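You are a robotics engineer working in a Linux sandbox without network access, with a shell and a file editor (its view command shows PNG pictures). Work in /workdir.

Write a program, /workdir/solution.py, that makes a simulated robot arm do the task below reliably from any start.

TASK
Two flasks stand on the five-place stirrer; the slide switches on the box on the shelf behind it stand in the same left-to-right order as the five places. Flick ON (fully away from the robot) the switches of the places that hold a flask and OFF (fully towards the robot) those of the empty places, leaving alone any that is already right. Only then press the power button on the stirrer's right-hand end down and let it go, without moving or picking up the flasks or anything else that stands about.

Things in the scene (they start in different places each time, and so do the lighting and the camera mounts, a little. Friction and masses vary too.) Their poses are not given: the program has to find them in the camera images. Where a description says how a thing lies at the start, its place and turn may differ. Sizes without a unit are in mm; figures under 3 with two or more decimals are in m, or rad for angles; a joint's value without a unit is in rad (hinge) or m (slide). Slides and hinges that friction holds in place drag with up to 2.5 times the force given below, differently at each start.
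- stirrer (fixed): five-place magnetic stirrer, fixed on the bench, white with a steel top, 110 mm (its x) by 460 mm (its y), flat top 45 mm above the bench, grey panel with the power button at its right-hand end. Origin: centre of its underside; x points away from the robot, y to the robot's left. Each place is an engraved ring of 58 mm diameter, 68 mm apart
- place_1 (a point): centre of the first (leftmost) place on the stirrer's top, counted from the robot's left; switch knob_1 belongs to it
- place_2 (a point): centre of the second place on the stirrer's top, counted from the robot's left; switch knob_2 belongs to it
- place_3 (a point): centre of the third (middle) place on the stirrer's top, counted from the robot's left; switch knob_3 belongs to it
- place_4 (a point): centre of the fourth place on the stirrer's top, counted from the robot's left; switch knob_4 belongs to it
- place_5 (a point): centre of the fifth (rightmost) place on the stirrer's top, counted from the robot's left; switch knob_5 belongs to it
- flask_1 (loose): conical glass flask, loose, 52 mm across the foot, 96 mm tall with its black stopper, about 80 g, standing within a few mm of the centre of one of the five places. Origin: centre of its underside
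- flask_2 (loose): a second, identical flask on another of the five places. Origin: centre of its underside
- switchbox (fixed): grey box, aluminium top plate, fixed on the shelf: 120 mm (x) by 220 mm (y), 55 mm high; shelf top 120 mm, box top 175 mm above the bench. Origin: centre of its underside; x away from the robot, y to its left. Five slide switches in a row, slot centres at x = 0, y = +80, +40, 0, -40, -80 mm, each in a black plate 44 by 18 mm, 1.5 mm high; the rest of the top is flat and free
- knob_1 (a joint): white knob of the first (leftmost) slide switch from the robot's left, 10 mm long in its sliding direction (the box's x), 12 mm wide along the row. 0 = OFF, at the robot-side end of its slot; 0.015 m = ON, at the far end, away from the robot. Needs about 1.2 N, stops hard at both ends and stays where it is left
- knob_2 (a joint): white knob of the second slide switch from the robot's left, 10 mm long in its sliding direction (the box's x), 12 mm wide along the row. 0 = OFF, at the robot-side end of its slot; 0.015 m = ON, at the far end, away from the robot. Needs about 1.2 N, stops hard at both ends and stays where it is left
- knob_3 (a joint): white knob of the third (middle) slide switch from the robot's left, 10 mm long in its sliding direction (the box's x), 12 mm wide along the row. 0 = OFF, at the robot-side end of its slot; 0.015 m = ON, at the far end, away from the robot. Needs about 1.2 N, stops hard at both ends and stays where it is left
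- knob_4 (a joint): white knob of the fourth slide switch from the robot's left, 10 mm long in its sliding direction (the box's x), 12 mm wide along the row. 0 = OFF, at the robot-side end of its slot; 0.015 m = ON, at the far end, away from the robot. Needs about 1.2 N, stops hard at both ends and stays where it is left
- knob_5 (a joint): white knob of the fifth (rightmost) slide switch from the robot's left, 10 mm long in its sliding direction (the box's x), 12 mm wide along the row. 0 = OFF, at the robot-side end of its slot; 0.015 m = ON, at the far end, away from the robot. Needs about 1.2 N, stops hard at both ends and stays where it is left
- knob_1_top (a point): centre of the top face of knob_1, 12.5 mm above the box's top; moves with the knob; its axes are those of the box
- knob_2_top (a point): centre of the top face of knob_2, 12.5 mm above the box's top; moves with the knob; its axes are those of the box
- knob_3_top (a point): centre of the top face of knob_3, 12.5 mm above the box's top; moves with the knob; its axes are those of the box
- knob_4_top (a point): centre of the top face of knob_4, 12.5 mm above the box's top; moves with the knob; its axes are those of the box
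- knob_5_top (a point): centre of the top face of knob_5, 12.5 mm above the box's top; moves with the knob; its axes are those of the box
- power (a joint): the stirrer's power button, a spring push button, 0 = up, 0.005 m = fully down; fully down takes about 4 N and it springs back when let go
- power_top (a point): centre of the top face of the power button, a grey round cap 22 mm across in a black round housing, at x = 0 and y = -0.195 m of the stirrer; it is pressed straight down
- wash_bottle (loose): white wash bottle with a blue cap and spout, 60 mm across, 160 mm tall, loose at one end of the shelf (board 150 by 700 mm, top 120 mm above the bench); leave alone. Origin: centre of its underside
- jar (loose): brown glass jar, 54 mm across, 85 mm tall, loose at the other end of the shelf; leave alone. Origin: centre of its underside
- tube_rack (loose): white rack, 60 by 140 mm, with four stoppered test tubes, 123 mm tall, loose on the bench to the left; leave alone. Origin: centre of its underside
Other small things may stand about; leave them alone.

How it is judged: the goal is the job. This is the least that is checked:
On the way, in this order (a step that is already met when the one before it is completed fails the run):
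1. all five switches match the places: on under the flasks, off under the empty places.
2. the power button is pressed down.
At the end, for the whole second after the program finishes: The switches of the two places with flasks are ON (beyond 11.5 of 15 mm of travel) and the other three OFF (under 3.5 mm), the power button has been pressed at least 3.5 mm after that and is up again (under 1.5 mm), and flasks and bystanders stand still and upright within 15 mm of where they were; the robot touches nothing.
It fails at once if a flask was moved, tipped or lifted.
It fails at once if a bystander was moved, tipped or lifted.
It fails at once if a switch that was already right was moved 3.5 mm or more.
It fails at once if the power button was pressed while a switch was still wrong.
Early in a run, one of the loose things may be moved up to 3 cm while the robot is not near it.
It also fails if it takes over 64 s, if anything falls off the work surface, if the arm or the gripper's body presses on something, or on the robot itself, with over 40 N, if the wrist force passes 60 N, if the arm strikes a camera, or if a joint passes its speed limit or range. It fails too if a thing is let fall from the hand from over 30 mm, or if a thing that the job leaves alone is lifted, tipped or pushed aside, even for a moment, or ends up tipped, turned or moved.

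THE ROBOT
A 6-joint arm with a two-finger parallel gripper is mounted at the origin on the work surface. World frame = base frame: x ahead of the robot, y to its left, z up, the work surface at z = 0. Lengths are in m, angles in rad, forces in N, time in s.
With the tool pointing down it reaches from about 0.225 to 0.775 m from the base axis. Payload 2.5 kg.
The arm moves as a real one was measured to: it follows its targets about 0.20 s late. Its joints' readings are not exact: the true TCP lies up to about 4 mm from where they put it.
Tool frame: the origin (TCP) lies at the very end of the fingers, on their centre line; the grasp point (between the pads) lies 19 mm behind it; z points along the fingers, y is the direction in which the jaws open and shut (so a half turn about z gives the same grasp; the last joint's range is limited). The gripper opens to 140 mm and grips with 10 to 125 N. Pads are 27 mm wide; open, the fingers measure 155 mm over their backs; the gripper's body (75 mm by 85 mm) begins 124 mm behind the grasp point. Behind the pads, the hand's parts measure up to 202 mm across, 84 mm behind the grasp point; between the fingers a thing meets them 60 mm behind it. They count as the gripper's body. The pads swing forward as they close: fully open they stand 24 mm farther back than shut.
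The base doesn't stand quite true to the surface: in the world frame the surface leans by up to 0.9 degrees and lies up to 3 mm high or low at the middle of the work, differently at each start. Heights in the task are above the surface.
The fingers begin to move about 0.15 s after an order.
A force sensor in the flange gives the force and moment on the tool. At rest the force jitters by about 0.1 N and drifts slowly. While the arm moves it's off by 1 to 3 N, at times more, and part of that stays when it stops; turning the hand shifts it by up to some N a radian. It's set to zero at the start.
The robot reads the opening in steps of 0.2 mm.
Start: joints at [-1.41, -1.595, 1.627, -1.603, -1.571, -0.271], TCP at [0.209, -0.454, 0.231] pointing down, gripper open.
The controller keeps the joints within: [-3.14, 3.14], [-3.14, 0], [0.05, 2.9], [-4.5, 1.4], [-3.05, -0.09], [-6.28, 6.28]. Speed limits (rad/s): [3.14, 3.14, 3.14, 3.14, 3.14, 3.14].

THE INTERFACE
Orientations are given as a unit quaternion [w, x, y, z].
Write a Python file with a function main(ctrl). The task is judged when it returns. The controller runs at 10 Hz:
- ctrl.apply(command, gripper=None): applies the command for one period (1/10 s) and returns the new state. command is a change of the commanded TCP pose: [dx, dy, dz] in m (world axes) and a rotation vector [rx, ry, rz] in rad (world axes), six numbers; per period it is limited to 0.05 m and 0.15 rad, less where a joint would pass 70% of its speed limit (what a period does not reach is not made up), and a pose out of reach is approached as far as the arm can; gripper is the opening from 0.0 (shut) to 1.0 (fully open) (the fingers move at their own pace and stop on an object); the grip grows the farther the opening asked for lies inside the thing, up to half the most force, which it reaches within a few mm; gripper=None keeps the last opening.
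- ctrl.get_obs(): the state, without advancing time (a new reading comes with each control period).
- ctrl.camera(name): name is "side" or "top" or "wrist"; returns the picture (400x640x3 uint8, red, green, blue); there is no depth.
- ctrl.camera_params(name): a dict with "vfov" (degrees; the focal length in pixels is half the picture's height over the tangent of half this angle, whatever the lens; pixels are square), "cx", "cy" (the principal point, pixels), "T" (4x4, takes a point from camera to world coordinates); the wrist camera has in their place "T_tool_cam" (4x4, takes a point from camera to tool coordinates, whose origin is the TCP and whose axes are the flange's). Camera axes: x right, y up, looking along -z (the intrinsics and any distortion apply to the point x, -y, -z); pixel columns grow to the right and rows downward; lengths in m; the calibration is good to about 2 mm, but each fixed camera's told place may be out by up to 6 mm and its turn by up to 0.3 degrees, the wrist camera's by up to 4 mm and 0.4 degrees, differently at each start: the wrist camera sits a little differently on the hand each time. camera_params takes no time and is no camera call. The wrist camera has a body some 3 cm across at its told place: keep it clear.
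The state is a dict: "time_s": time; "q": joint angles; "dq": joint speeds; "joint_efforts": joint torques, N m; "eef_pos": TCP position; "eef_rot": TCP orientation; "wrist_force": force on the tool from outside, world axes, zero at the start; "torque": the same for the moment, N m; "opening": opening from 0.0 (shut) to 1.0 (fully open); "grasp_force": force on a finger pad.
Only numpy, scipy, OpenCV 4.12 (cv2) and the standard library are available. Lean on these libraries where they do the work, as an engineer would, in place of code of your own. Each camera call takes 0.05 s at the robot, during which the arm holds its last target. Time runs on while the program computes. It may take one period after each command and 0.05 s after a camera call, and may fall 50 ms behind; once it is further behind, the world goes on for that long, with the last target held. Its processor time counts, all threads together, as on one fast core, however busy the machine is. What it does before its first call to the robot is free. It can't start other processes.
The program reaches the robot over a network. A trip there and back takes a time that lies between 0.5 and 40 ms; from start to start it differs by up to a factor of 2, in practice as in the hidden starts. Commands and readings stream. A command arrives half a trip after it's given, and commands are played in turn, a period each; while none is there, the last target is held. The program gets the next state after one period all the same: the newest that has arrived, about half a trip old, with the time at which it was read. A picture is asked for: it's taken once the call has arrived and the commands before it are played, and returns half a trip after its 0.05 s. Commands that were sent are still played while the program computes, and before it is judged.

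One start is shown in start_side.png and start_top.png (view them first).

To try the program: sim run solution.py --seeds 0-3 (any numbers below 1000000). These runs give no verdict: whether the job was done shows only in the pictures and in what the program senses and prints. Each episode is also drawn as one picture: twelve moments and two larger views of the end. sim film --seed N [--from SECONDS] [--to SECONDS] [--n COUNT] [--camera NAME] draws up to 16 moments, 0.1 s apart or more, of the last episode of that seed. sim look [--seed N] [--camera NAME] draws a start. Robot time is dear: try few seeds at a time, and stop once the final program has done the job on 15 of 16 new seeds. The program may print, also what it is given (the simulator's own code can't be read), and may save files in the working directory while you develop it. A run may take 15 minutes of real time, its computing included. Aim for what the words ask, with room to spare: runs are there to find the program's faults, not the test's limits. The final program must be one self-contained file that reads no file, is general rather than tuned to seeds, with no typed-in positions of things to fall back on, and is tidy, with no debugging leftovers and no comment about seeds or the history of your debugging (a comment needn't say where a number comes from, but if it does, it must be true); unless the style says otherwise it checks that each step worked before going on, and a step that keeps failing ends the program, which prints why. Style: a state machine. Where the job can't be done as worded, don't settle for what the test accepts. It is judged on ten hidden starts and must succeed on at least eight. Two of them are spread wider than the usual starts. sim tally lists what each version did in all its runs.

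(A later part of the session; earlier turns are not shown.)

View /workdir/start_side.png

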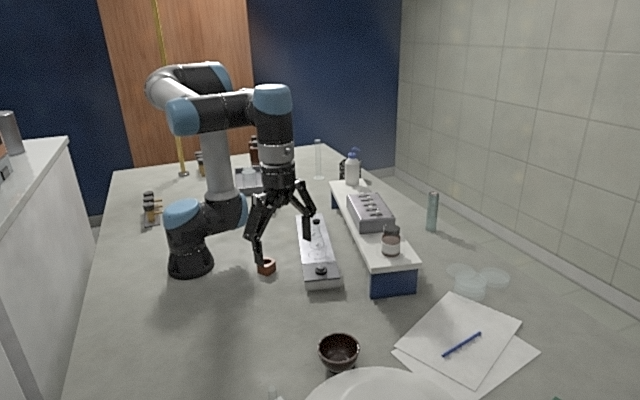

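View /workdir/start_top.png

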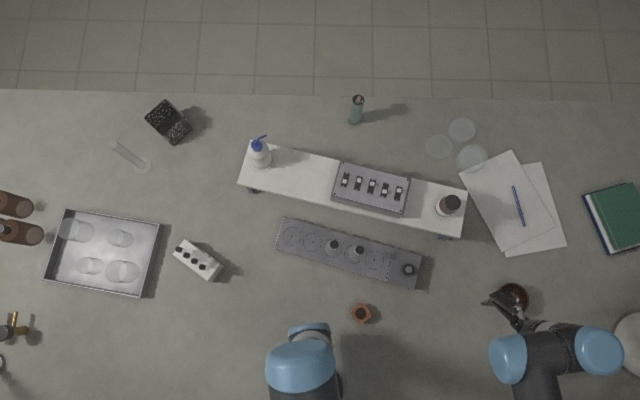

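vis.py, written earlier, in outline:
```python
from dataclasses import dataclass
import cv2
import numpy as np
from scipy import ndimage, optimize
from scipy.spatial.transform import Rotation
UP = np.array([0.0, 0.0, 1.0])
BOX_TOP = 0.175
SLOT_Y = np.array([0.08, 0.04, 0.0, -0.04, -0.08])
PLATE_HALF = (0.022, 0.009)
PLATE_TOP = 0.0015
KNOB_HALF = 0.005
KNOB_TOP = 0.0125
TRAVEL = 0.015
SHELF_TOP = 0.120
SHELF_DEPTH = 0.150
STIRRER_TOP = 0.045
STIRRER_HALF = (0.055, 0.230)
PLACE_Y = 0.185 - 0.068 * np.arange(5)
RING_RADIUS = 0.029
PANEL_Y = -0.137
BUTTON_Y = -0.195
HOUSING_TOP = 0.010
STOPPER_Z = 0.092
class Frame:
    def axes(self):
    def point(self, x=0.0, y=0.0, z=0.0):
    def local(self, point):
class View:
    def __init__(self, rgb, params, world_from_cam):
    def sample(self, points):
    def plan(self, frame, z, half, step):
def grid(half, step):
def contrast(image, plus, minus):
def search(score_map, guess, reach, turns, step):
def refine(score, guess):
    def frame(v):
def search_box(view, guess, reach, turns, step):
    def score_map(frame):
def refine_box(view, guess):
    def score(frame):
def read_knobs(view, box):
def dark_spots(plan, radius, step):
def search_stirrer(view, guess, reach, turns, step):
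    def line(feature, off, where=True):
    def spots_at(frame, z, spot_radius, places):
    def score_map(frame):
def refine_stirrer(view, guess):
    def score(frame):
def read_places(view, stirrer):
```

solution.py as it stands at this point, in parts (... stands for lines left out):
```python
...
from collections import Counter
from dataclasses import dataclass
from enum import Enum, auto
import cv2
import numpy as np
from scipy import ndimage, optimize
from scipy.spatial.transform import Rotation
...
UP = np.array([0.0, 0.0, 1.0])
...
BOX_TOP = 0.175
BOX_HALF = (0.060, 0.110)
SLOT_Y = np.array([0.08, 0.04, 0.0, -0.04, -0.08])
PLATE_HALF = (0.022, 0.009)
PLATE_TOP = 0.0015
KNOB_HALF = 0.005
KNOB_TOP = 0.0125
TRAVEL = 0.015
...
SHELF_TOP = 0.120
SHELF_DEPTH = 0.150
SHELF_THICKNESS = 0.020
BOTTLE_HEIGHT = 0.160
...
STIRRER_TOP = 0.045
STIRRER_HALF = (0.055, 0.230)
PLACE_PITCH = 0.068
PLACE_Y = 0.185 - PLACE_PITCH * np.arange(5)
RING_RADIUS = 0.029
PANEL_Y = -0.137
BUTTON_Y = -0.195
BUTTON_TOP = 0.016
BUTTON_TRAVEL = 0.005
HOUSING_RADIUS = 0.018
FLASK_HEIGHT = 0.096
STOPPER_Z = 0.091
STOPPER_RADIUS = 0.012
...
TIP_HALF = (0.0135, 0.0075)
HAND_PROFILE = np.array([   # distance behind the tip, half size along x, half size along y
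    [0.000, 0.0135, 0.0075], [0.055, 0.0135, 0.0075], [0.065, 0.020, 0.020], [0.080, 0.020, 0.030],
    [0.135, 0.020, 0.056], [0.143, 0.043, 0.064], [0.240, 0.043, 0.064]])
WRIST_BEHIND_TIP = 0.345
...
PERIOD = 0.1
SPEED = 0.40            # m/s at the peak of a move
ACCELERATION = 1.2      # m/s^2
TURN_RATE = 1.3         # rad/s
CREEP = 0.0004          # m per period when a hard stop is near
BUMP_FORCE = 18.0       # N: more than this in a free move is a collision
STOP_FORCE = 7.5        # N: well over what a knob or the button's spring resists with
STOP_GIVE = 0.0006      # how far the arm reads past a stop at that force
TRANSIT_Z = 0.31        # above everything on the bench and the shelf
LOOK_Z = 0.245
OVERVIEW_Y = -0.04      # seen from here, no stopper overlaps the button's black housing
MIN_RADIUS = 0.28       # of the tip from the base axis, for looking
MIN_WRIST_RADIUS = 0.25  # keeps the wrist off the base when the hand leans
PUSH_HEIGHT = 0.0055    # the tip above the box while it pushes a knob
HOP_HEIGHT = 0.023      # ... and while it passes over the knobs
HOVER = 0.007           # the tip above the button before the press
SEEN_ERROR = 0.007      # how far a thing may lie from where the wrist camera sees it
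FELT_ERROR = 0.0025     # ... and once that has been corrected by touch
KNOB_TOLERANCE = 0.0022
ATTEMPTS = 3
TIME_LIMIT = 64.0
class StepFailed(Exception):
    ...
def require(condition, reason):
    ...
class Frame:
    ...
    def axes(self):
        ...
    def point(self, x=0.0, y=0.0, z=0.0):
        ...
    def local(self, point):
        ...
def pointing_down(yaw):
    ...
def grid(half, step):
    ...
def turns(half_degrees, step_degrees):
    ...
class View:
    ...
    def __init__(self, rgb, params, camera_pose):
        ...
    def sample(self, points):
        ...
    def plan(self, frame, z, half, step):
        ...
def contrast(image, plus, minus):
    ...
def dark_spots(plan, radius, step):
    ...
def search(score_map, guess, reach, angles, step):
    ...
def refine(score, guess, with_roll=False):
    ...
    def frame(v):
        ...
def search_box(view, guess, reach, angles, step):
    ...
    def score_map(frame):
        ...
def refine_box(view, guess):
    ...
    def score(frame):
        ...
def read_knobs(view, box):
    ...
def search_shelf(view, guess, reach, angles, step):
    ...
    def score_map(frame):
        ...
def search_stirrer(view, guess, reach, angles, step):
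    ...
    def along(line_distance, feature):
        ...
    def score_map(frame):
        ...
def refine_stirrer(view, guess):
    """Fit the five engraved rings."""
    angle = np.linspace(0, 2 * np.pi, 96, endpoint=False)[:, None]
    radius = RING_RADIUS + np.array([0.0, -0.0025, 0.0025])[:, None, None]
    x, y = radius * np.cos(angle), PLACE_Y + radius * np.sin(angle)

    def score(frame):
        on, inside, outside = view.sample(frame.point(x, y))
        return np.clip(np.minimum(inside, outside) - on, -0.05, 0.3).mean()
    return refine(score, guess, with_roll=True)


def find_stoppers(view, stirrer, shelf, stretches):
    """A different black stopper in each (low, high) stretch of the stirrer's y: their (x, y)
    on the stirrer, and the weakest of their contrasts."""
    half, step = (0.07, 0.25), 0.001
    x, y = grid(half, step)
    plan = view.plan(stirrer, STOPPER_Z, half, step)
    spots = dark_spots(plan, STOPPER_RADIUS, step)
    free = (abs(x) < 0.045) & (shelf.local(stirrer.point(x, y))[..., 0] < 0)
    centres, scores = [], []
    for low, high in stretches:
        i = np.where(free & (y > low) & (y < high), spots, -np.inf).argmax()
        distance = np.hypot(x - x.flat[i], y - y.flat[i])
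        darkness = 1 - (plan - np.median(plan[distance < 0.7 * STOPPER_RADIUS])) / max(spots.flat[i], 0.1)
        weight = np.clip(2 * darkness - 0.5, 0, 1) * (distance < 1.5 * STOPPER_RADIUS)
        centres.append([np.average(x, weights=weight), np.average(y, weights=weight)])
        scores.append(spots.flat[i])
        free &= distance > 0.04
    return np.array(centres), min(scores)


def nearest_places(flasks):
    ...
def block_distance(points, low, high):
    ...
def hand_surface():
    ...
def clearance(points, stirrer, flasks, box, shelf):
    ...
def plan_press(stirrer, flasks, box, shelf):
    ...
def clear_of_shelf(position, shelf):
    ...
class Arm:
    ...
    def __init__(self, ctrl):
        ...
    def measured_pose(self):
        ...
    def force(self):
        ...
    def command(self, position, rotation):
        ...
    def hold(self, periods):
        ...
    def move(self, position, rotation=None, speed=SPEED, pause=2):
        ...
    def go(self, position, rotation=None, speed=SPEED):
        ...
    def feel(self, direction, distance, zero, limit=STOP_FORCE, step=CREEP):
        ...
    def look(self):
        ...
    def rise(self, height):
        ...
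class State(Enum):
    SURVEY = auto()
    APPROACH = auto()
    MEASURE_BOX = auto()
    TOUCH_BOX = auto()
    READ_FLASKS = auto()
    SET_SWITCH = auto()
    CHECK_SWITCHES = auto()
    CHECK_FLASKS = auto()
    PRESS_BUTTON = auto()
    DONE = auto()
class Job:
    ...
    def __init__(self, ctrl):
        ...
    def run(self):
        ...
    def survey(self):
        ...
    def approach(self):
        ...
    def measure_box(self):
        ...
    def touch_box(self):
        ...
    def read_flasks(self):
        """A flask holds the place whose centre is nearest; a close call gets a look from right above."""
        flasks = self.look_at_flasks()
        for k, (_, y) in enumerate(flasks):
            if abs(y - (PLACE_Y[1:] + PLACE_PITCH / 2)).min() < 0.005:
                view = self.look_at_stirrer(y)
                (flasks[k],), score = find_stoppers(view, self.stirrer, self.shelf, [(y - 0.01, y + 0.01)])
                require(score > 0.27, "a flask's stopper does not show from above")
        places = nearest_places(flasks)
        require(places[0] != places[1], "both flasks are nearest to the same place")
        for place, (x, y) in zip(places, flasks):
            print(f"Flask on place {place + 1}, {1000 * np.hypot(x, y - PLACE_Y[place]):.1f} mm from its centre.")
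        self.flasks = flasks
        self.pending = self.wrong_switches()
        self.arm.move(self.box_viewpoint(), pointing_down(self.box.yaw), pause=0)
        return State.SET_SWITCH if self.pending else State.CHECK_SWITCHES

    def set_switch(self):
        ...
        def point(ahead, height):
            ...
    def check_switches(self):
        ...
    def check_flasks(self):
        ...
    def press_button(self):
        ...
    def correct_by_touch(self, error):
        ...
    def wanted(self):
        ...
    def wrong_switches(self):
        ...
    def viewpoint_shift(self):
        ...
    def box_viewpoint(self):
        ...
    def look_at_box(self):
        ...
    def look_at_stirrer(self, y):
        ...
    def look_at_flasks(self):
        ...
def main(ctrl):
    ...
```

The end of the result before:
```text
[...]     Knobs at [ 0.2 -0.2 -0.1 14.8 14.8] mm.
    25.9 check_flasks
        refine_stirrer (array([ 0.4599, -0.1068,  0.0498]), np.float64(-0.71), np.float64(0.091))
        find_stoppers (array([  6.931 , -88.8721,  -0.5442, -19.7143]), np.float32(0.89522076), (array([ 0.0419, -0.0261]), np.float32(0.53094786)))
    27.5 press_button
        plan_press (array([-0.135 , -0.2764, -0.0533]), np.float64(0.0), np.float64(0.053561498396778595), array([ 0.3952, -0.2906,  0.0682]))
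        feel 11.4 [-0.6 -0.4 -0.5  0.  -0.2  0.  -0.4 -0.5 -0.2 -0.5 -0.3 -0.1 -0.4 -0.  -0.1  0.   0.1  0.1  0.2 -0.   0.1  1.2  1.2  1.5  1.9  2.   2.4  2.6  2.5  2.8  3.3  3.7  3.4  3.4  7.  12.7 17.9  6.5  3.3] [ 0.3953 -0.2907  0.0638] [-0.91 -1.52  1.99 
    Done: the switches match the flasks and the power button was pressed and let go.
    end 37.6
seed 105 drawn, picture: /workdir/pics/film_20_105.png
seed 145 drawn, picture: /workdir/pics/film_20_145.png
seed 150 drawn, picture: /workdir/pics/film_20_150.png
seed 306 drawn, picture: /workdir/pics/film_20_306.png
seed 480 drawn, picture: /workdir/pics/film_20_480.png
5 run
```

```bash
cd /workdir; python3 - <<'E'
s=open('solution.py').read()
def rep(a,b):
    global s
    assert s.count(a)==1,a
    s=s.replace(a,b)
rep("free = (abs(x) < 0.045)","free = (abs(x) < RING_RADIUS)")
rep('''    """Fit the five engraved rings."""''','''    """Fit the five engraved rings; where few of them show, a small lean is preferred."""''')
rep("-0.05, 0.3).mean()\n","-0.05, 0.3).mean() - 3 * frame.roll ** 2\n")
open('solution.py','w').write(s)
E
cat > t7.py <<'E'
import pickle,glob
from solution import *
np.set_printoptions(precision=2,suppress=True,linewidth=200)
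rng=np.random.default_rng(0);ims=[]
for f in sorted(glob.glob('d/s_*')):
    print(f)
    for im,P,o,yaw,roll in pickle.load(open(f,'rb')):
        v=View.__new__(View);v.image=im;v.projection=P;out=[]
        for k in range(4):
            st,sc=refine_stirrer(v,Frame(np.r_[o[:2]+rng.uniform(-.001,.001,2),.047],yaw+rng.uniform(-.005,.005)))
            c,s=find_stoppers(v,st,Frame(np.array([9.,0,0]),0),2*[(PANEL_Y,.23)])
            out.append('%.2f %.4f %s'%(np.degrees(st.roll),sc,np.sort(c[:,1])*1e3))
        # score of the row slipped by one pitch
        sc0=search_stirrer(v,st,(.004,.004),[0],.002)[1];sl=[search_stirrer(v,Frame(st.point(y=k*.068),st.yaw),(.004,.01),[0],.002)[1] for k in(-1,1)]
        print('  ',' | '.join(out),'stop %.2f third %.2f'%(s,find_stoppers(v,st,Frame(np.array([9.,0,0]),0),3*[(PANEL_Y,.23)])[1]),'slip',round(sc0,2),np.round(sl,2))
    ims.append(np.clip(np.exp(im),0,255).astype(np.uint8)[:240])
cv2.imwrite('m.png',np.vstack(ims))
E
python3 t7.py
```

View /workdir/m.png

```text
d/s_0.561_0.000.pkl
   -0.12 0.0937 [-88.12 -18.75] | -0.02 0.0936 [-88.   -18.58] | -0.10 0.0937 [-88.09 -18.71] | -0.08 0.0937 [-88.07 -18.68] stop 0.90 third 0.14 slip 2.79 [1.95 1.54]
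   -0.45 0.0907 [-88.53 -19.26] | -0.47 0.0907 [-88.54 -19.28] | -0.44 0.0907 [-88.54 -19.25] | -0.47 0.0907 [-88.56 -19.29] stop 0.89 third 0.14 slip 2.72 [1.93 1.43]
d/s_0.567_-0.083.pkl
   -0.75 0.1215 [-44.87  49.86] | -0.75 0.1215 [-44.87  49.86] | -0.75 0.1215 [-44.87  49.85] | -0.76 0.1215 [-44.88  49.85] stop 0.64 third 0.03 slip 3.35 [2.09 2.16]
   -0.69 0.1193 [-44.78  50.03] | -0.70 0.1193 [-44.79  50.01] | -0.69 0.1193 [-44.79  50.03] | -0.68 0.1193 [-44.8   50.03] stop 0.64 third 0.03 slip 3.29 [2.   2.14]
d/s_0.625_-0.023.pkl
   0.04 0.1236 [ 83.18 186.25] | 0.07 0.1236 [ 83.22 186.71] | 0.04 0.1236 [ 83.17 186.25] | 0.03 0.1236 [ 83.14 186.24] stop 0.65 third 0.15 slip 2.72 [1.95 2.05]
   0.08 0.1209 [ 81.97 187.64] | 0.11 0.1209 [ 82.03 187.68] | 0.08 0.1209 [ 81.98 187.64] | 0.07 0.1209 [ 81.95 187.64] stop 0.77 third 0.19 slip 3.0 [1.93 2.01]
   0.05 0.1284 [ 83.17 186.16] | 0.16 0.1282 [ 83.37 186.2 ] | 0.04 0.1284 [ 83.17 186.15] | 0.03 0.1284 [ 83.14 186.14] stop 0.67 third 0.15 slip 2.78 [2.02 2.07]
d/s_0.657_0.028.pkl
   0.33 0.1430 [-123.15  119.95] | 0.29 0.1430 [-123.17  119.9 ] | 0.31 0.1430 [-123.15  119.93] | 0.29 0.1430 [-123.19  119.91] stop 0.79 third 0.13 slip 3.93 [2.44 2.43]
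   0.26 0.1439 [-123.    119.75] | 0.23 0.1439 [-123.03  119.7 ] | 0.22 0.1439 [-123.01  119.68] | 0.22 0.1439 [-123.01  119.68] stop 0.79 third 0.15 slip 3.86 [2.43 2.39]
d/s_0.707_-0.000.pkl
   0.65 0.1349 [ 69.58 182.89] | 0.66 0.1349 [ 69.6  182.91] | 0.59 0.1349 [ 69.46 182.84] | 0.66 0.1350 [ 69.59 182.89] stop 0.82 third 0.03 slip 3.89 [2.65 2.32]
   0.60 0.1448 [ 69.59 182.93] | 0.57 0.1448 [ 69.54 182.89] | 0.59 0.1448 [ 69.58 182.93] | 0.59 0.1448 [ 69.57 182.92] stop 0.83 third 0.02 slip 3.95 [2.76 2.4 ]
```

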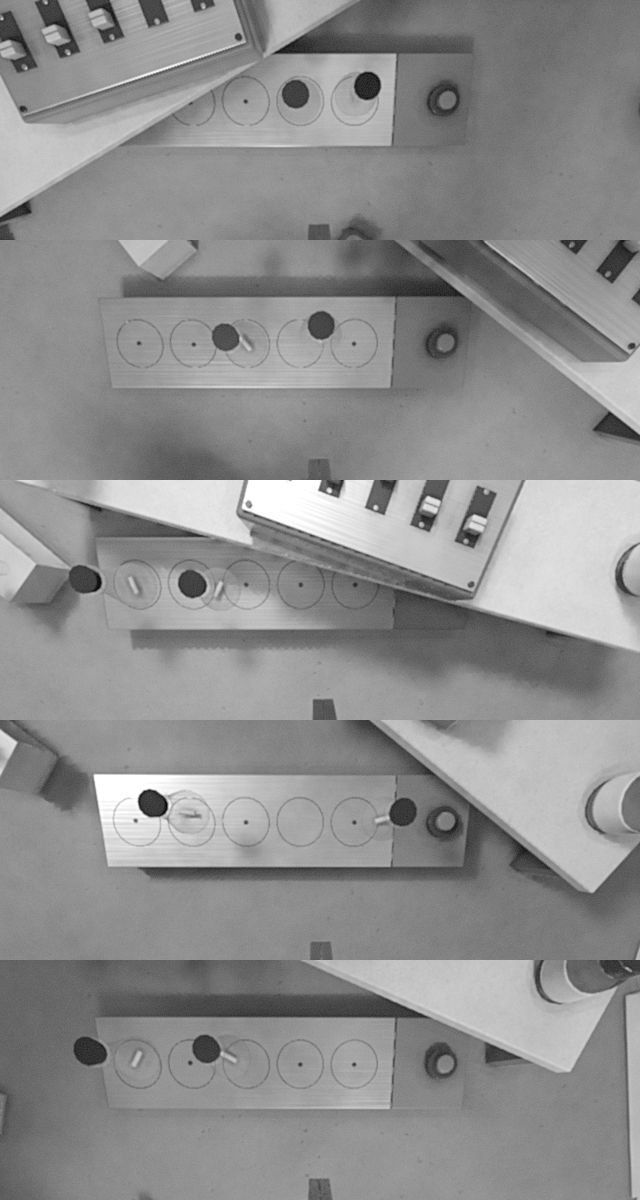

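```bash
cd /workdir; cat > t8.py <<'E'
import pickle,glob
from solution import *
import vis
par=pickle.load(open('d/p1_0.639_0.096.pkl','rb'))[0][2]
O=pickle.load(open('d/stat.pkl','rb'));rows=[];C=Counter();N=Counter()
for seed,gap,o,st,_ in O:
    if seed in(105,110):continue
    v=View(cv2.imread(f'L/{seed}.png')[...,::-1].copy(),par,par['T']);st=Frame(st.origin,st.yaw);d=[]
    for y in PLACE_Y:
        p=v.plan(Frame(st.point(y=y),st.yaw),0,(.016,.016),.001);r=np.hypot(*grid((.016,.016),.001))
        d.append((cv2.medianBlur(np.round(np.exp(p)).astype(np.uint8),13)/np.exp(p)-1)[r<.005].max())
    fl=np.array([a[0] for a in o]);near=abs(fl[:,None]-PLACE_Y).argmin(1);N[tuple(int(k) for k in near+1)]+=1
    d=np.array(d);i=np.argsort(d)
    if d[i[2]]>.11 and d[i[1]]<.07:
        m=np.sort(i[:2]);C[tuple(int(k) for k in m+1)]+=1;rows.append((*(PLACE_Y[m]-fl)*1e3,(m==near).all()))
rows=np.array(rows);print(len(rows),'dotless',sorted(C.items()));print('nearest',sorted(N.items()));print('agree',rows[:,2].mean())
print(np.histogram(rows[:,:2],np.arange(-130,131,10)))
off=np.array([[abs(a[0]-PLACE_Y).min() for a in r[2]] for r in O]).max(1);print([(t,(off>t).mean()) for t in(.006,.015,.029)])
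E
python3 t8.py
```

```text
158 dotless [((1, 2), 9), ((1, 3), 22), ((1, 5), 32), ((2, 4), 46), ((3, 4), 22), ((4, 5), 27)]
nearest [((1, 2), 51), ((1, 3), 61), ((1, 4), 27), ((1, 5), 56), ((2, 3), 17), ((2, 4), 52), ((2, 5), 36), ((3, 4), 23), ((3, 5), 31), ((4, 5), 44)]
agree 0.4430379746835443
(array([ 0,  3,  1,  1,  4,  2,  6,  2, 14, 25, 23, 22, 17, 29, 42, 37, 43,
       11,  8,  5,  6,  7,  1,  4,  1,  2]), array([-130, -120, -110, -100,  -90,  -80,  -70,  -60,  -50,  -40,  -30,
        -20,  -10,    0,   10,   20,   30,   40,   50,   60,   70,   80,
         90,  100,  110,  120,  130]))
[(0.006, np.float64(0.9025)), (0.015, np.float64(0.7575)), (0.029, np.float64(0.275))]
```

```bash
cd /workdir; sed -i 's/print(f"Flask on place {place + 1}, {1000 \* np.hypot(x, y - PLACE_Y\[place\]):.1f} mm from its centre.")/print(f"Flask nearest to place {place + 1}, {1000 * np.hypot(x, y - PLACE_Y[place]):.1f} mm from its centre.")/' solution.py; python3 -m pyflakes solution.py 2>&1 | head; sed -n '1,80p;285,600p' solution.py
```

```bash
cd /workdir; sim run solution.py --seeds 1000-1007
```

```text
"""Set five slide switches to match the flasks on a stirrer, then press its power button.

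The top camera says roughly where things are; the wrist camera measures them. The shut
fingers are the only tool: each push runs until the force sensor feels the hard stop.
"""
from collections import Counter
from dataclasses import dataclass
from enum import Enum, auto

import cv2
import numpy as np
from scipy import ndimage, optimize
from scipy.spatial.transform import Rotation

cv2.setNumThreads(1)

UP = np.array([0.0, 0.0, 1.0])

# Switch box, in its own frame with z = 0 on its top.
BOX_TOP = 0.175
BOX_HALF = (0.060, 0.110)
SLOT_Y = np.array([0.08, 0.04, 0.0, -0.04, -0.08])
PLATE_HALF = (0.022, 0.009)
PLATE_TOP = 0.0015
KNOB_HALF = 0.005
KNOB_TOP = 0.0125
TRAVEL = 0.015

# Shelf, in a frame on its top front edge.
SHELF_TOP = 0.120
SHELF_DEPTH = 0.150
SHELF_THICKNESS = 0.020
BOTTLE_HEIGHT = 0.160

# Stirrer, in its own frame with z = 0 on its top.
STIRRER_TOP = 0.045
STIRRER_HALF = (0.055, 0.230)
PLACE_PITCH = 0.068
PLACE_Y = 0.185 - PLACE_PITCH * np.arange(5)
RING_RADIUS = 0.029
PANEL_Y = -0.137
BUTTON_Y = -0.195
BUTTON_TOP = 0.016
BUTTON_TRAVEL = 0.005
HOUSING_RADIUS = 0.018
FLASK_HEIGHT = 0.096
STOPPER_Z = 0.091
STOPPER_RADIUS = 0.012

# The shut hand, in the tool frame.
TIP_HALF = (0.0135, 0.0075)
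HAND_PROFILE = np.array([   # distance behind the tip, half size along x, half size along y
    [0.000, 0.0135, 0.0075], [0.055, 0.0135, 0.0075], [0.065, 0.020, 0.020], [0.080, 0.020, 0.030],
    [0.135, 0.020, 0.056], [0.143, 0.043, 0.064], [0.240, 0.043, 0.064]])
WRIST_BEHIND_TIP = 0.345

# Motion.
PERIOD = 0.1
SPEED = 0.40            # m/s at the peak of a move
ACCELERATION = 1.2      # m/s^2
TURN_RATE = 1.3         # rad/s
CREEP = 0.0004          # m per period when a hard stop is near
BUMP_FORCE = 18.0       # N: more than this in a free move is a collision
STOP_FORCE = 7.5        # N: well over what a knob or the button's spring resists with
STOP_GIVE = 0.0006      # how far the arm reads past a stop at that force
TRANSIT_Z = 0.31        # above everything on the bench and the shelf
LOOK_Z = 0.245
OVERVIEW_Y = -0.04      # seen from here, no stopper overlaps the button's black housing
MIN_RADIUS = 0.28       # of the tip from the base axis, for looking
MIN_WRIST_RADIUS = 0.25  # keeps the wrist off the base when the hand leans
PUSH_HEIGHT = 0.0055    # the tip above the box while it pushes a knob
HOP_HEIGHT = 0.023      # ... and while it passes over the knobs
HOVER = 0.007           # the tip above the button before the press

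SEEN_ERROR = 0.007      # how far a thing may lie from where the wrist camera sees it
FELT_ERROR = 0.0025     # ... and once that has been corrected by touch
KNOB_TOLERANCE = 0.0022
ATTEMPTS = 3
TIME_LIMIT = 64.0

def find_stoppers(view, stirrer, shelf, stretches):
    """A different black stopper in each (low, high) stretch of the stirrer's y: their (x, y)
    on the stirrer, and the weakest of their contrasts."""
    half, step = (0.07, 0.25), 0.001
    x, y = grid(half, step)
    plan = view.plan(stirrer, STOPPER_Z, half, step)
    spots = dark_spots(plan, STOPPER_RADIUS, step)
    free = (abs(x) < RING_RADIUS) & (shelf.local(stirrer.point(x, y))[..., 0] < 0)
    centres, scores = [], []
    for low, high in stretches:
        i = np.where(free & (y > low) & (y < high), spots, -np.inf).argmax()
        distance = np.hypot(x - x.flat[i], y - y.flat[i])
        darkness = 1 - (plan - np.median(plan[distance < 0.7 * STOPPER_RADIUS])) / max(spots.flat[i], 0.1)
        weight = np.clip(2 * darkness - 0.5, 0, 1) * (distance < 1.5 * STOPPER_RADIUS)
        centres.append([np.average(x, weights=weight), np.average(y, weights=weight)])
        scores.append(spots.flat[i])
        free &= distance > 0.04
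    return np.array(centres), min(scores)


def nearest_places(flasks):
    return abs(flasks[:, 1:] - PLACE_Y).argmin(axis=1)


# ---------------------------------------------------------------- planning of the press

def block_distance(points, low, high):
    """Distance of points from an axis-aligned block, negative inside it."""
    beyond = np.maximum(np.subtract(low, points), np.subtract(points, high))
    return np.linalg.norm(np.maximum(beyond, 0), axis=-1) + np.minimum(beyond.max(axis=-1), 0)


def hand_surface():
    behind = np.arange(0.0, HAND_PROFILE[-1, 0], 0.003)[:, None]
    half_x, half_y = (np.interp(behind, HAND_PROFILE[:, 0], HAND_PROFILE[:, k]) for k in (1, 2))
    u, v = grid((1.0, 1.0), 0.25)
    rim = np.maximum(abs(u), abs(v)) == 1
    return np.stack(np.broadcast_arrays(half_x * u[rim], half_y * v[rim], -behind), axis=-1).reshape(-1, 3)


def clearance(points, stirrer, flasks, box, shelf):
    """Least distance from the board, the space above it, the box and the flasks."""
    on_shelf, on_stirrer = shelf.local(points), stirrer.local(points)
    gaps = [block_distance(on_shelf, (0, -1, -SHELF_THICKNESS), (SHELF_DEPTH, 1, 0)),
            block_distance(on_shelf, (0.005, -1, 0), (SHELF_DEPTH, 1, BOTTLE_HEIGHT)),
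            block_distance(box.local(points), (-BOX_HALF[0], -BOX_HALF[1], SHELF_TOP - BOX_TOP), (*BOX_HALF, 0))]
    radius = np.interp(on_stirrer[:, 2], (0.02, 0.07), (0.026, 0.014))
    for flask in flasks:
        gaps.append(np.maximum(np.linalg.norm(on_stirrer[:, :2] - flask, axis=1) - radius,
                               on_stirrer[:, 2] - FLASK_HEIGHT))
    return np.min(gaps)


def plan_press(stirrer, flasks, box, shelf):
    """The TCP position at which the tip meets the button, the orientation and the clearance.

    The fingers' thin side faces the shelf. The hand stands upright if there is room, else it
    leans away from the shelf as little as will do and presses with the tip's lower edge.
    """
    cap = stirrer.point(0.0, BUTTON_Y, BUTTON_TOP)
    forward, left = Frame(cap, shelf.yaw).axes.T[:2]
    hand = hand_surface()
    options = []
    for lean in np.radians([0, 15, 25, 35, 45]):
        rotation = Rotation.from_rotvec(-lean * left) * pointing_down(shelf.yaw - np.pi / 2)
        position = cap - 0.003 * forward - rotation.apply([0.0, TIP_HALF[1], 0.0]) if lean else cap
        outside = clear_of_shelf(position + HOVER * UP, shelf)
        wrist = outside - rotation.apply([0.0, 0.0, WRIST_BEHIND_TIP])
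        if lean and np.hypot(*wrist[:2]) < MIN_WRIST_RADIUS:
            break
        room = min(clearance(tip + rotation.apply(hand), stirrer, flasks, box, shelf)
                   for tip in (outside, position + HOVER * UP, position - BUTTON_TRAVEL * UP))
        options.append((position, rotation, room))
    return max(options, key=lambda option: min(option[2], 0.015))


def clear_of_shelf(position, shelf):
    """The nearest point at which the tip can come down past the shelf and the box's corners."""
    return position - max(0.0, shelf.local(position)[0] + 0.05) * shelf.axes[:, 0]


# --------------------------------------------------------------------------------- arm

class Arm:
    """Keeps the commanded pose, moves it smoothly and watches the wrist force."""

    def __init__(self, ctrl):
        self.ctrl = ctrl
        self.obs = ctrl.get_obs()
        self.position, self.rotation = self.measured_pose()
        self.camera = ctrl.camera_params("wrist")
        self.mount = np.array(self.camera["T_tool_cam"])

    def measured_pose(self):
        return np.array(self.obs["eef_pos"]), Rotation.from_quat(self.obs["eef_rot"], scalar_first=True)

    @property
    def force(self):
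        return np.array(self.obs["wrist_force"])

    def command(self, position, rotation):
        turn = (rotation * self.rotation.inv()).as_rotvec()
        self.obs = self.ctrl.apply(np.concatenate([position - self.position, turn]), gripper=0.0)
        self.position, self.rotation = position, rotation

    def hold(self, periods):
        for _ in range(periods):
            self.command(self.position, self.rotation)

    def move(self, position, rotation=None, speed=SPEED, pause=2):
        """A straight move that backs off and fails if the hand runs into something."""
        start, start_rotation, start_force = self.position, self.rotation, self.force
        turn = np.zeros(3) if rotation is None else (rotation * start_rotation.inv()).as_rotvec()
        length, angle = np.linalg.norm(position - start), np.linalg.norm(turn)
        duration = max(1.5 * length / speed, np.sqrt(6 * length / ACCELERATION), 1.5 * angle / TURN_RATE, PERIOD)
        count = int(np.ceil(duration / PERIOD))
        limit = BUMP_FORCE + 10 * angle     # turning the hand shifts the sensor's zero
        for i in range(1, count + pause + 1):
            t = min(i / count, 1.0)
            s = t * t * (3 - 2 * t)
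            self.command(start + s * (position - start), Rotation.from_rotvec(s * turn) * start_rotation)
            if np.linalg.norm(self.force - start_force) > limit:
                here, facing = self.measured_pose()
                self.command(here - 0.003 * (position - start) / max(length, 1e-6), facing)
                self.hold(3)
                raise StepFailed("the hand ran into something")

    def go(self, position, rotation=None, speed=SPEED):
        """A move that ends at rest and is checked for arrival."""
        for _ in range(2):
            self.move(position, rotation, speed)
            for _ in range(8):
                if np.abs(self.obs["dq"]).max() < 0.008:
                    break
                self.hold(1)
            here, facing = self.measured_pose()
            if np.linalg.norm(here - position) < 0.0015 and (facing * self.rotation.inv()).magnitude() < 0.01:
                return
            rotation = self.rotation if rotation is None else rotation
            self.position, self.rotation = here, facing
        raise StepFailed(f"the arm can't reach {np.round(position, 3)}")

    def feel(self, direction, distance, zero, limit=STOP_FORCE, step=CREEP):
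        """Creep until something resists with the limit, then ease off; where that was, or None."""
        for _ in range(int(distance / step)):
            self.command(self.position + step * direction, self.rotation)
            if (zero - self.force) @ direction > limit:
                contact = self.measured_pose()[0]
                self.command(contact - 0.0015 * direction, self.rotation)
                self.hold(2)
                return contact
        return None

    def look(self):
        rgb = self.ctrl.camera("wrist")
        self.obs = self.ctrl.get_obs()
        position, rotation = self.measured_pose()
        tool = np.eye(4)
        tool[:3, :3], tool[:3, 3] = rotation.as_matrix(), position
        return View(rgb, self.camera, tool @ self.mount)

    def rise(self, height):
        if self.position[2] < height - 0.002:
            self.move(np.append(self.position[:2], height), pause=1)


# ----------------------------------------------------------------------- state machine

class State(Enum):
    SURVEY = auto()
    APPROACH = auto()
    MEASURE_BOX = auto()
    TOUCH_BOX = auto()
    READ_FLASKS = auto()
    SET_SWITCH = auto()
    CHECK_SWITCHES = auto()
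    CHECK_FLASKS = auto()
    PRESS_BUTTON = auto()
    DONE = auto()


class Job:
    """One method per state; each returns the next state or raises StepFailed."""

    def __init__(self, ctrl):
        self.ctrl = ctrl
        self.arm = Arm(ctrl)
        self.box = self.shelf = self.stirrer = None
        self.knobs = None       # travel of each knob from OFF, as last seen
        self.flasks = None      # (x, y) of the two flasks on the stirrer
        self.pending = []       # switches still to be pushed
        self.margin = SEEN_ERROR
        self.pushes = Counter()
        self.failures = Counter()

    def run(self):
        state = State.SURVEY
        while state is not State.DONE:
            if self.arm.obs["time_s"] > TIME_LIMIT:
                print(f"Giving up: out of time before {state.name}.")
                return
            try:
                state = getattr(self, state.name.lower())()
            except StepFailed as failure:
                self.failures[state] += 1
                print(f"{state.name}: {failure}")
                if self.failures[state] >= ATTEMPTS:
                    print(f"Giving up: {state.name} failed {ATTEMPTS} times.")
                    return
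        print("Done: the switches match the flasks and the power button was pressed and let go.")

    def survey(self):
        """Find the box and the stirrer roughly, anywhere in reach ahead of the robot."""
        params = self.ctrl.camera_params("top")
        view = View(self.ctrl.camera("top"), params, params["T"])
        ahead = np.array([0.55, 0.0, 0.0])
        self.box, score = search_box(view, Frame(ahead + BOX_TOP * UP, 0.0), (0.32, 0.36), turns(51, 3), 0.003)
        require(score > 0.15, "the switch box is not in the top picture")
        in_front = Frame(self.box.point(-0.19, 0.0, STIRRER_TOP - BOX_TOP), 0.0)
        self.stirrer, score = search_stirrer(view, in_front, (0.2, 0.3), turns(51, 3), 0.003)
        require(score > 0.7, "the stirrer is not in the top picture")
        return State.APPROACH

    def approach(self):
        """Shut the fingers and bring the hand over the box."""
        arm = self.arm
        arm.rise(TRANSIT_Z)
        arm.move(np.append(self.box_viewpoint()[:2], TRANSIT_Z), pointing_down(self.box.yaw), pause=0)
        require(arm.obs["opening"] < 0.02, "the fingers are not shut")
        return State.MEASURE_BOX

    def measure_box(self):
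        view = self.look_at_box()
        edge = Frame(self.box.point(-SHELF_DEPTH / 2, 0.0, SHELF_TOP - BOX_TOP), self.box.yaw)
        edge, _ = search_shelf(view, edge, 0.04, turns(24, 1.5), 0.002)
        self.shelf, score = search_shelf(view, edge, 0.004, turns(1, 0.25), 0.001)
        require(score > 0.1, "the shelf's edges do not show")
        return State.TOUCH_BOX

    def touch_box(self):
        """Feel the true height of the box's top at a free spot."""
        arm = self.arm
        spot = self.box.point(-0.043, SLOT_Y[1] / 2, 0.0)
        arm.go(spot + (SEEN_ERROR + 0.001) * UP, pointing_down(self.box.yaw), speed=0.15)
        contact = arm.feel(-UP, 2 * SEEN_ERROR + 0.004, arm.force, limit=4.5, step=0.0006)
        arm.move(spot + HOP_HEIGHT * UP, pause=0)
        require(contact is not None, "the box's top is not where it was seen")
        self.correct_by_touch((contact[2] - spot[2]) * UP)
        return State.READ_FLASKS

    def read_flasks(self):
        """A flask holds the place whose centre is nearest; a close call gets a look from right above."""
        flasks = self.look_at_flasks()
        for k, (_, y) in enumerate(flasks):
            if abs(y - (PLACE_Y[1:] + PLACE_PITCH / 2)).min() < 0.005:
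                view = self.look_at_stirrer(y)
                (flasks[k],), score = find_stoppers(view, self.stirrer, self.shelf, [(y - 0.01, y + 0.01)])
                require(score > 0.27, "a flask's stopper does not show from above")
        places = nearest_places(flasks)
        require(places[0] != places[1], "both flasks are nearest to the same place")
        for place, (x, y) in zip(places, flasks):
            print(f"Flask nearest to place {place + 1}, {1000 * np.hypot(x, y - PLACE_Y[place]):.1f} mm from its centre.")
        self.flasks = flasks
        self.pending = self.wrong_switches()
        self.arm.move(self.box_viewpoint(), pointing_down(self.box.yaw), pause=0)
        return State.SET_SWITCH if self.pending else State.CHECK_SWITCHES

    def set_switch(self):
        """Come down behind the next wrong knob and push it against its far stop.

        The first stop is approached with a wide margin and tells where the box truly lies.
        """
        arm, box, k = self.arm, self.box, self.pending[0]
        sign = 1.0 if self.wanted()[k] else -1.0
        direction = sign * box.axes[:, 0]
        margin, self.margin = self.margin, SEEN_ERROR
        at_stop = TRAVEL / 2 - KNOB_HALF - TIP_HALF[0]
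        start = at_stop - TRAVEL - margin - 0.003

        def point(ahead, height):
            return box.point(sign * ahead, SLOT_Y[k], height)

        arm.rise(point(start, HOP_HEIGHT)[2])
        arm.move(point(start, HOP_HEIGHT), pointing_down(box.yaw))
        arm.move(point(start, PUSH_HEIGHT), speed=0.06)
        zero = arm.force
        arm.move(point(at_stop - margin, PUSH_HEIGHT), speed=0.04, pause=0)
        contact = arm.feel(direction, margin + SEEN_ERROR + 0.003, zero)
        arm.move(arm.position - 0.002 * direction + (HOP_HEIGHT - PUSH_HEIGHT) * UP, pause=1)
        require(contact is not None, f"knob {k + 1} met no stop")
        error = (contact - point(at_stop + STOP_GIVE, PUSH_HEIGHT)) @ direction
        require(abs(error) < margin + 0.001, f"knob {k + 1} stopped {1000 * error:+.0f} mm from its slot's end")
        if margin == SEEN_ERROR:
            self.correct_by_touch(error * direction)
        self.margin = FELT_ERROR
        self.pushes[k] += 1
        self.pending.pop(0)
        return State.SET_SWITCH if self.pending else State.CHECK_SWITCHES

    def check_switches(self):
        self.look_at_box()
        self.pending = self.wrong_switches()
        for k in self.pending:
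            require(self.pushes[k] < ATTEMPTS, f"switch {k + 1} is still wrong after {ATTEMPTS} pushes")
        print("Knobs at", np.round(1000 * self.knobs, 1), "mm.")
        return State.SET_SWITCH if self.pending else State.CHECK_FLASKS

    def check_flasks(self):
        """See that the flasks still stand where they were read, and measure the stirrer afresh."""
        moved = np.linalg.norm(self.look_at_flasks() - self.flasks, axis=1).max() > 0.008
        return State.READ_FLASKS if moved else State.PRESS_BUTTON

    def press_button(self):
        """Press to the stop, feel the spring follow the tip back up, and withdraw."""
        arm = self.arm
        position, rotation, room = plan_press(self.stirrer, self.flasks, self.box, self.shelf)
```

```text
seed 1000: ran (48.92 s, 2.9 s of it while the program computed)
  peaks (forces smoothed over 0.04 s; joint_speed as a share of its limit): {'wrist_N': 13.67, 'joint_speed': 0.34}
  printed:
    Flask nearest to place 1, 2.3 mm from its centre.
    Flask nearest to place 2, 22.4 mm from its centre.
    Knobs at [14.8 14.1 -0.3 -0.3 -0.3] mm.
    Flask nearest to place 1, 2.2 mm from its centre.
    Flask nearest to place 2, 22.2 mm from its centre.
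    Knobs at [15.2 14.5 -0.3 -0.2 -0.3] mm.
    Flask nearest to place 1, 53.1 mm from its centre.
    Flask nearest to place 2, 22.2 mm from its centre.
    Knobs at [15.2 14.8 -0.5 -0.2 -0.7] mm.
    Done: the switches match the flasks and the power button was pressed and let go.
seed 1001: ran (42.76 s, 2.17 s of it while the program computed)
  peaks (forces smoothed over 0.04 s; joint_speed as a share of its limit): {'wrist_N': 16.03, 'joint_speed': 0.38}
  printed:
    Flask nearest to place 1, 1.0 mm from its centre.
    Flask nearest to place 2, 17.7 mm from its centre.
    Knobs at [15.1 14.5 -0.1  0.6  0.1] mm.
    Done: the switches match the flasks and the power button was pressed and let go.
seed 1002: ran (42.33 s, 2.24 s of it while the program computed)
  peaks (forces smoothed over 0.04 s; joint_speed as a share of its limit): {'wrist_N': 17.82, 'joint_speed': 0.3}
  printed:
    Flask nearest to place 1, 14.0 mm from its centre.
    Flask nearest to place 2, 30.2 mm from its centre.
    Knobs at [14.9 14.4 -0.1  0.6 -0.3] mm.
    Done: the switches match the flasks and the power button was pressed and let go.
seed 1003: ran (40.9 s, 2.11 s of it while the program computed)
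  peaks (forces smoothed over 0.04 s; joint_speed as a share of its limit): {'wrist_N': 17.47, 'joint_speed': 0.35}
  printed:
    Flask nearest to place 1, 1.8 mm from its centre.
    Flask nearest to place 3, 26.7 mm from its centre.
    Knobs at [15.1 -0.1 14.5  1.  -0. ] mm.
    Done: the switches match the flasks and the power button was pressed and let go.
seed 1004: ran (40.95 s, 2.32 s of it while the program computed)
  peaks (forces smoothed over 0.04 s; joint_speed as a share of its limit): {'wrist_N': 16.78, 'joint_speed': 0.36}
  printed:
    Flask nearest to place 3, 3.2 mm from its centre.
    Flask nearest to place 4, 32.6 mm from its centre.
    Knobs at [ 0.9  0.2 14.7 14.8 -0.3] mm.
    Done: the switches match the flasks and the power button was pressed and let go.
seed 1005: ran (48.98 s, 2.28 s of it while the program computed)
  peaks (forces smoothed over 0.04 s; joint_speed as a share of its limit): {'wrist_N': 19.24, 'joint_speed': 0.37}
  printed:
    Flask nearest to place 1, 29.9 mm from its centre.
    Flask nearest to place 4, 14.4 mm from its centre.
    Knobs at [14.8 -0.9 -0.3 14.3 -0.3] mm.
    Done: the switches match the flasks and the power button was pressed and let go.
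seed 1006: ran (38.68 s, 1.98 s of it while the program computed)
  peaks (forces smoothed over 0.04 s; joint_speed as a share of its limit): {'wrist_N': 20.07, 'joint_speed': 0.3}
  printed:
    Flask nearest to place 1, 12.5 mm from its centre.
    Flask nearest to place 3, 25.5 mm from its centre.
    Knobs at [14.8 -0.7 14.3 -0.1 -0.1] mm.
    Done: the switches match the flasks and the power button was pressed and let go.
seed 1007: ran (40.38 s, 2.68 s of it while the program computed)
  peaks (forces smoothed over 0.04 s; joint_speed as a share of its limit): {'wrist_N': 18.55, 'joint_speed': 0.29}
  printed:
    Flask nearest to place 1, 30.8 mm from its centre.
    Flask nearest to place 3, 17.1 mm from its centre.
    Knobs at [14.8 -0.4 14.8  0.4 -0.4] mm.
    Done: the switches match the flasks and the power button was pressed and let go.
seed 1000 drawn, picture: /workdir/pics/film_28_1000.png
seed 1001 drawn, picture: /workdir/pics/film_28_1001.png
seed 1002 drawn, picture: /workdir/pics/film_28_1002.png
seed 1003 drawn, picture: /workdir/pics/film_28_1003.png
seed 1004 drawn, picture: /workdir/pics/film_28_1004.png
seed 1005 drawn, picture: /workdir/pics/film_28_1005.png
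seed 1006 drawn, picture: /workdir/pics/film_28_1006.png
seed 1007 drawn, picture: /workdir/pics/film_28_1007.png
8 run
```

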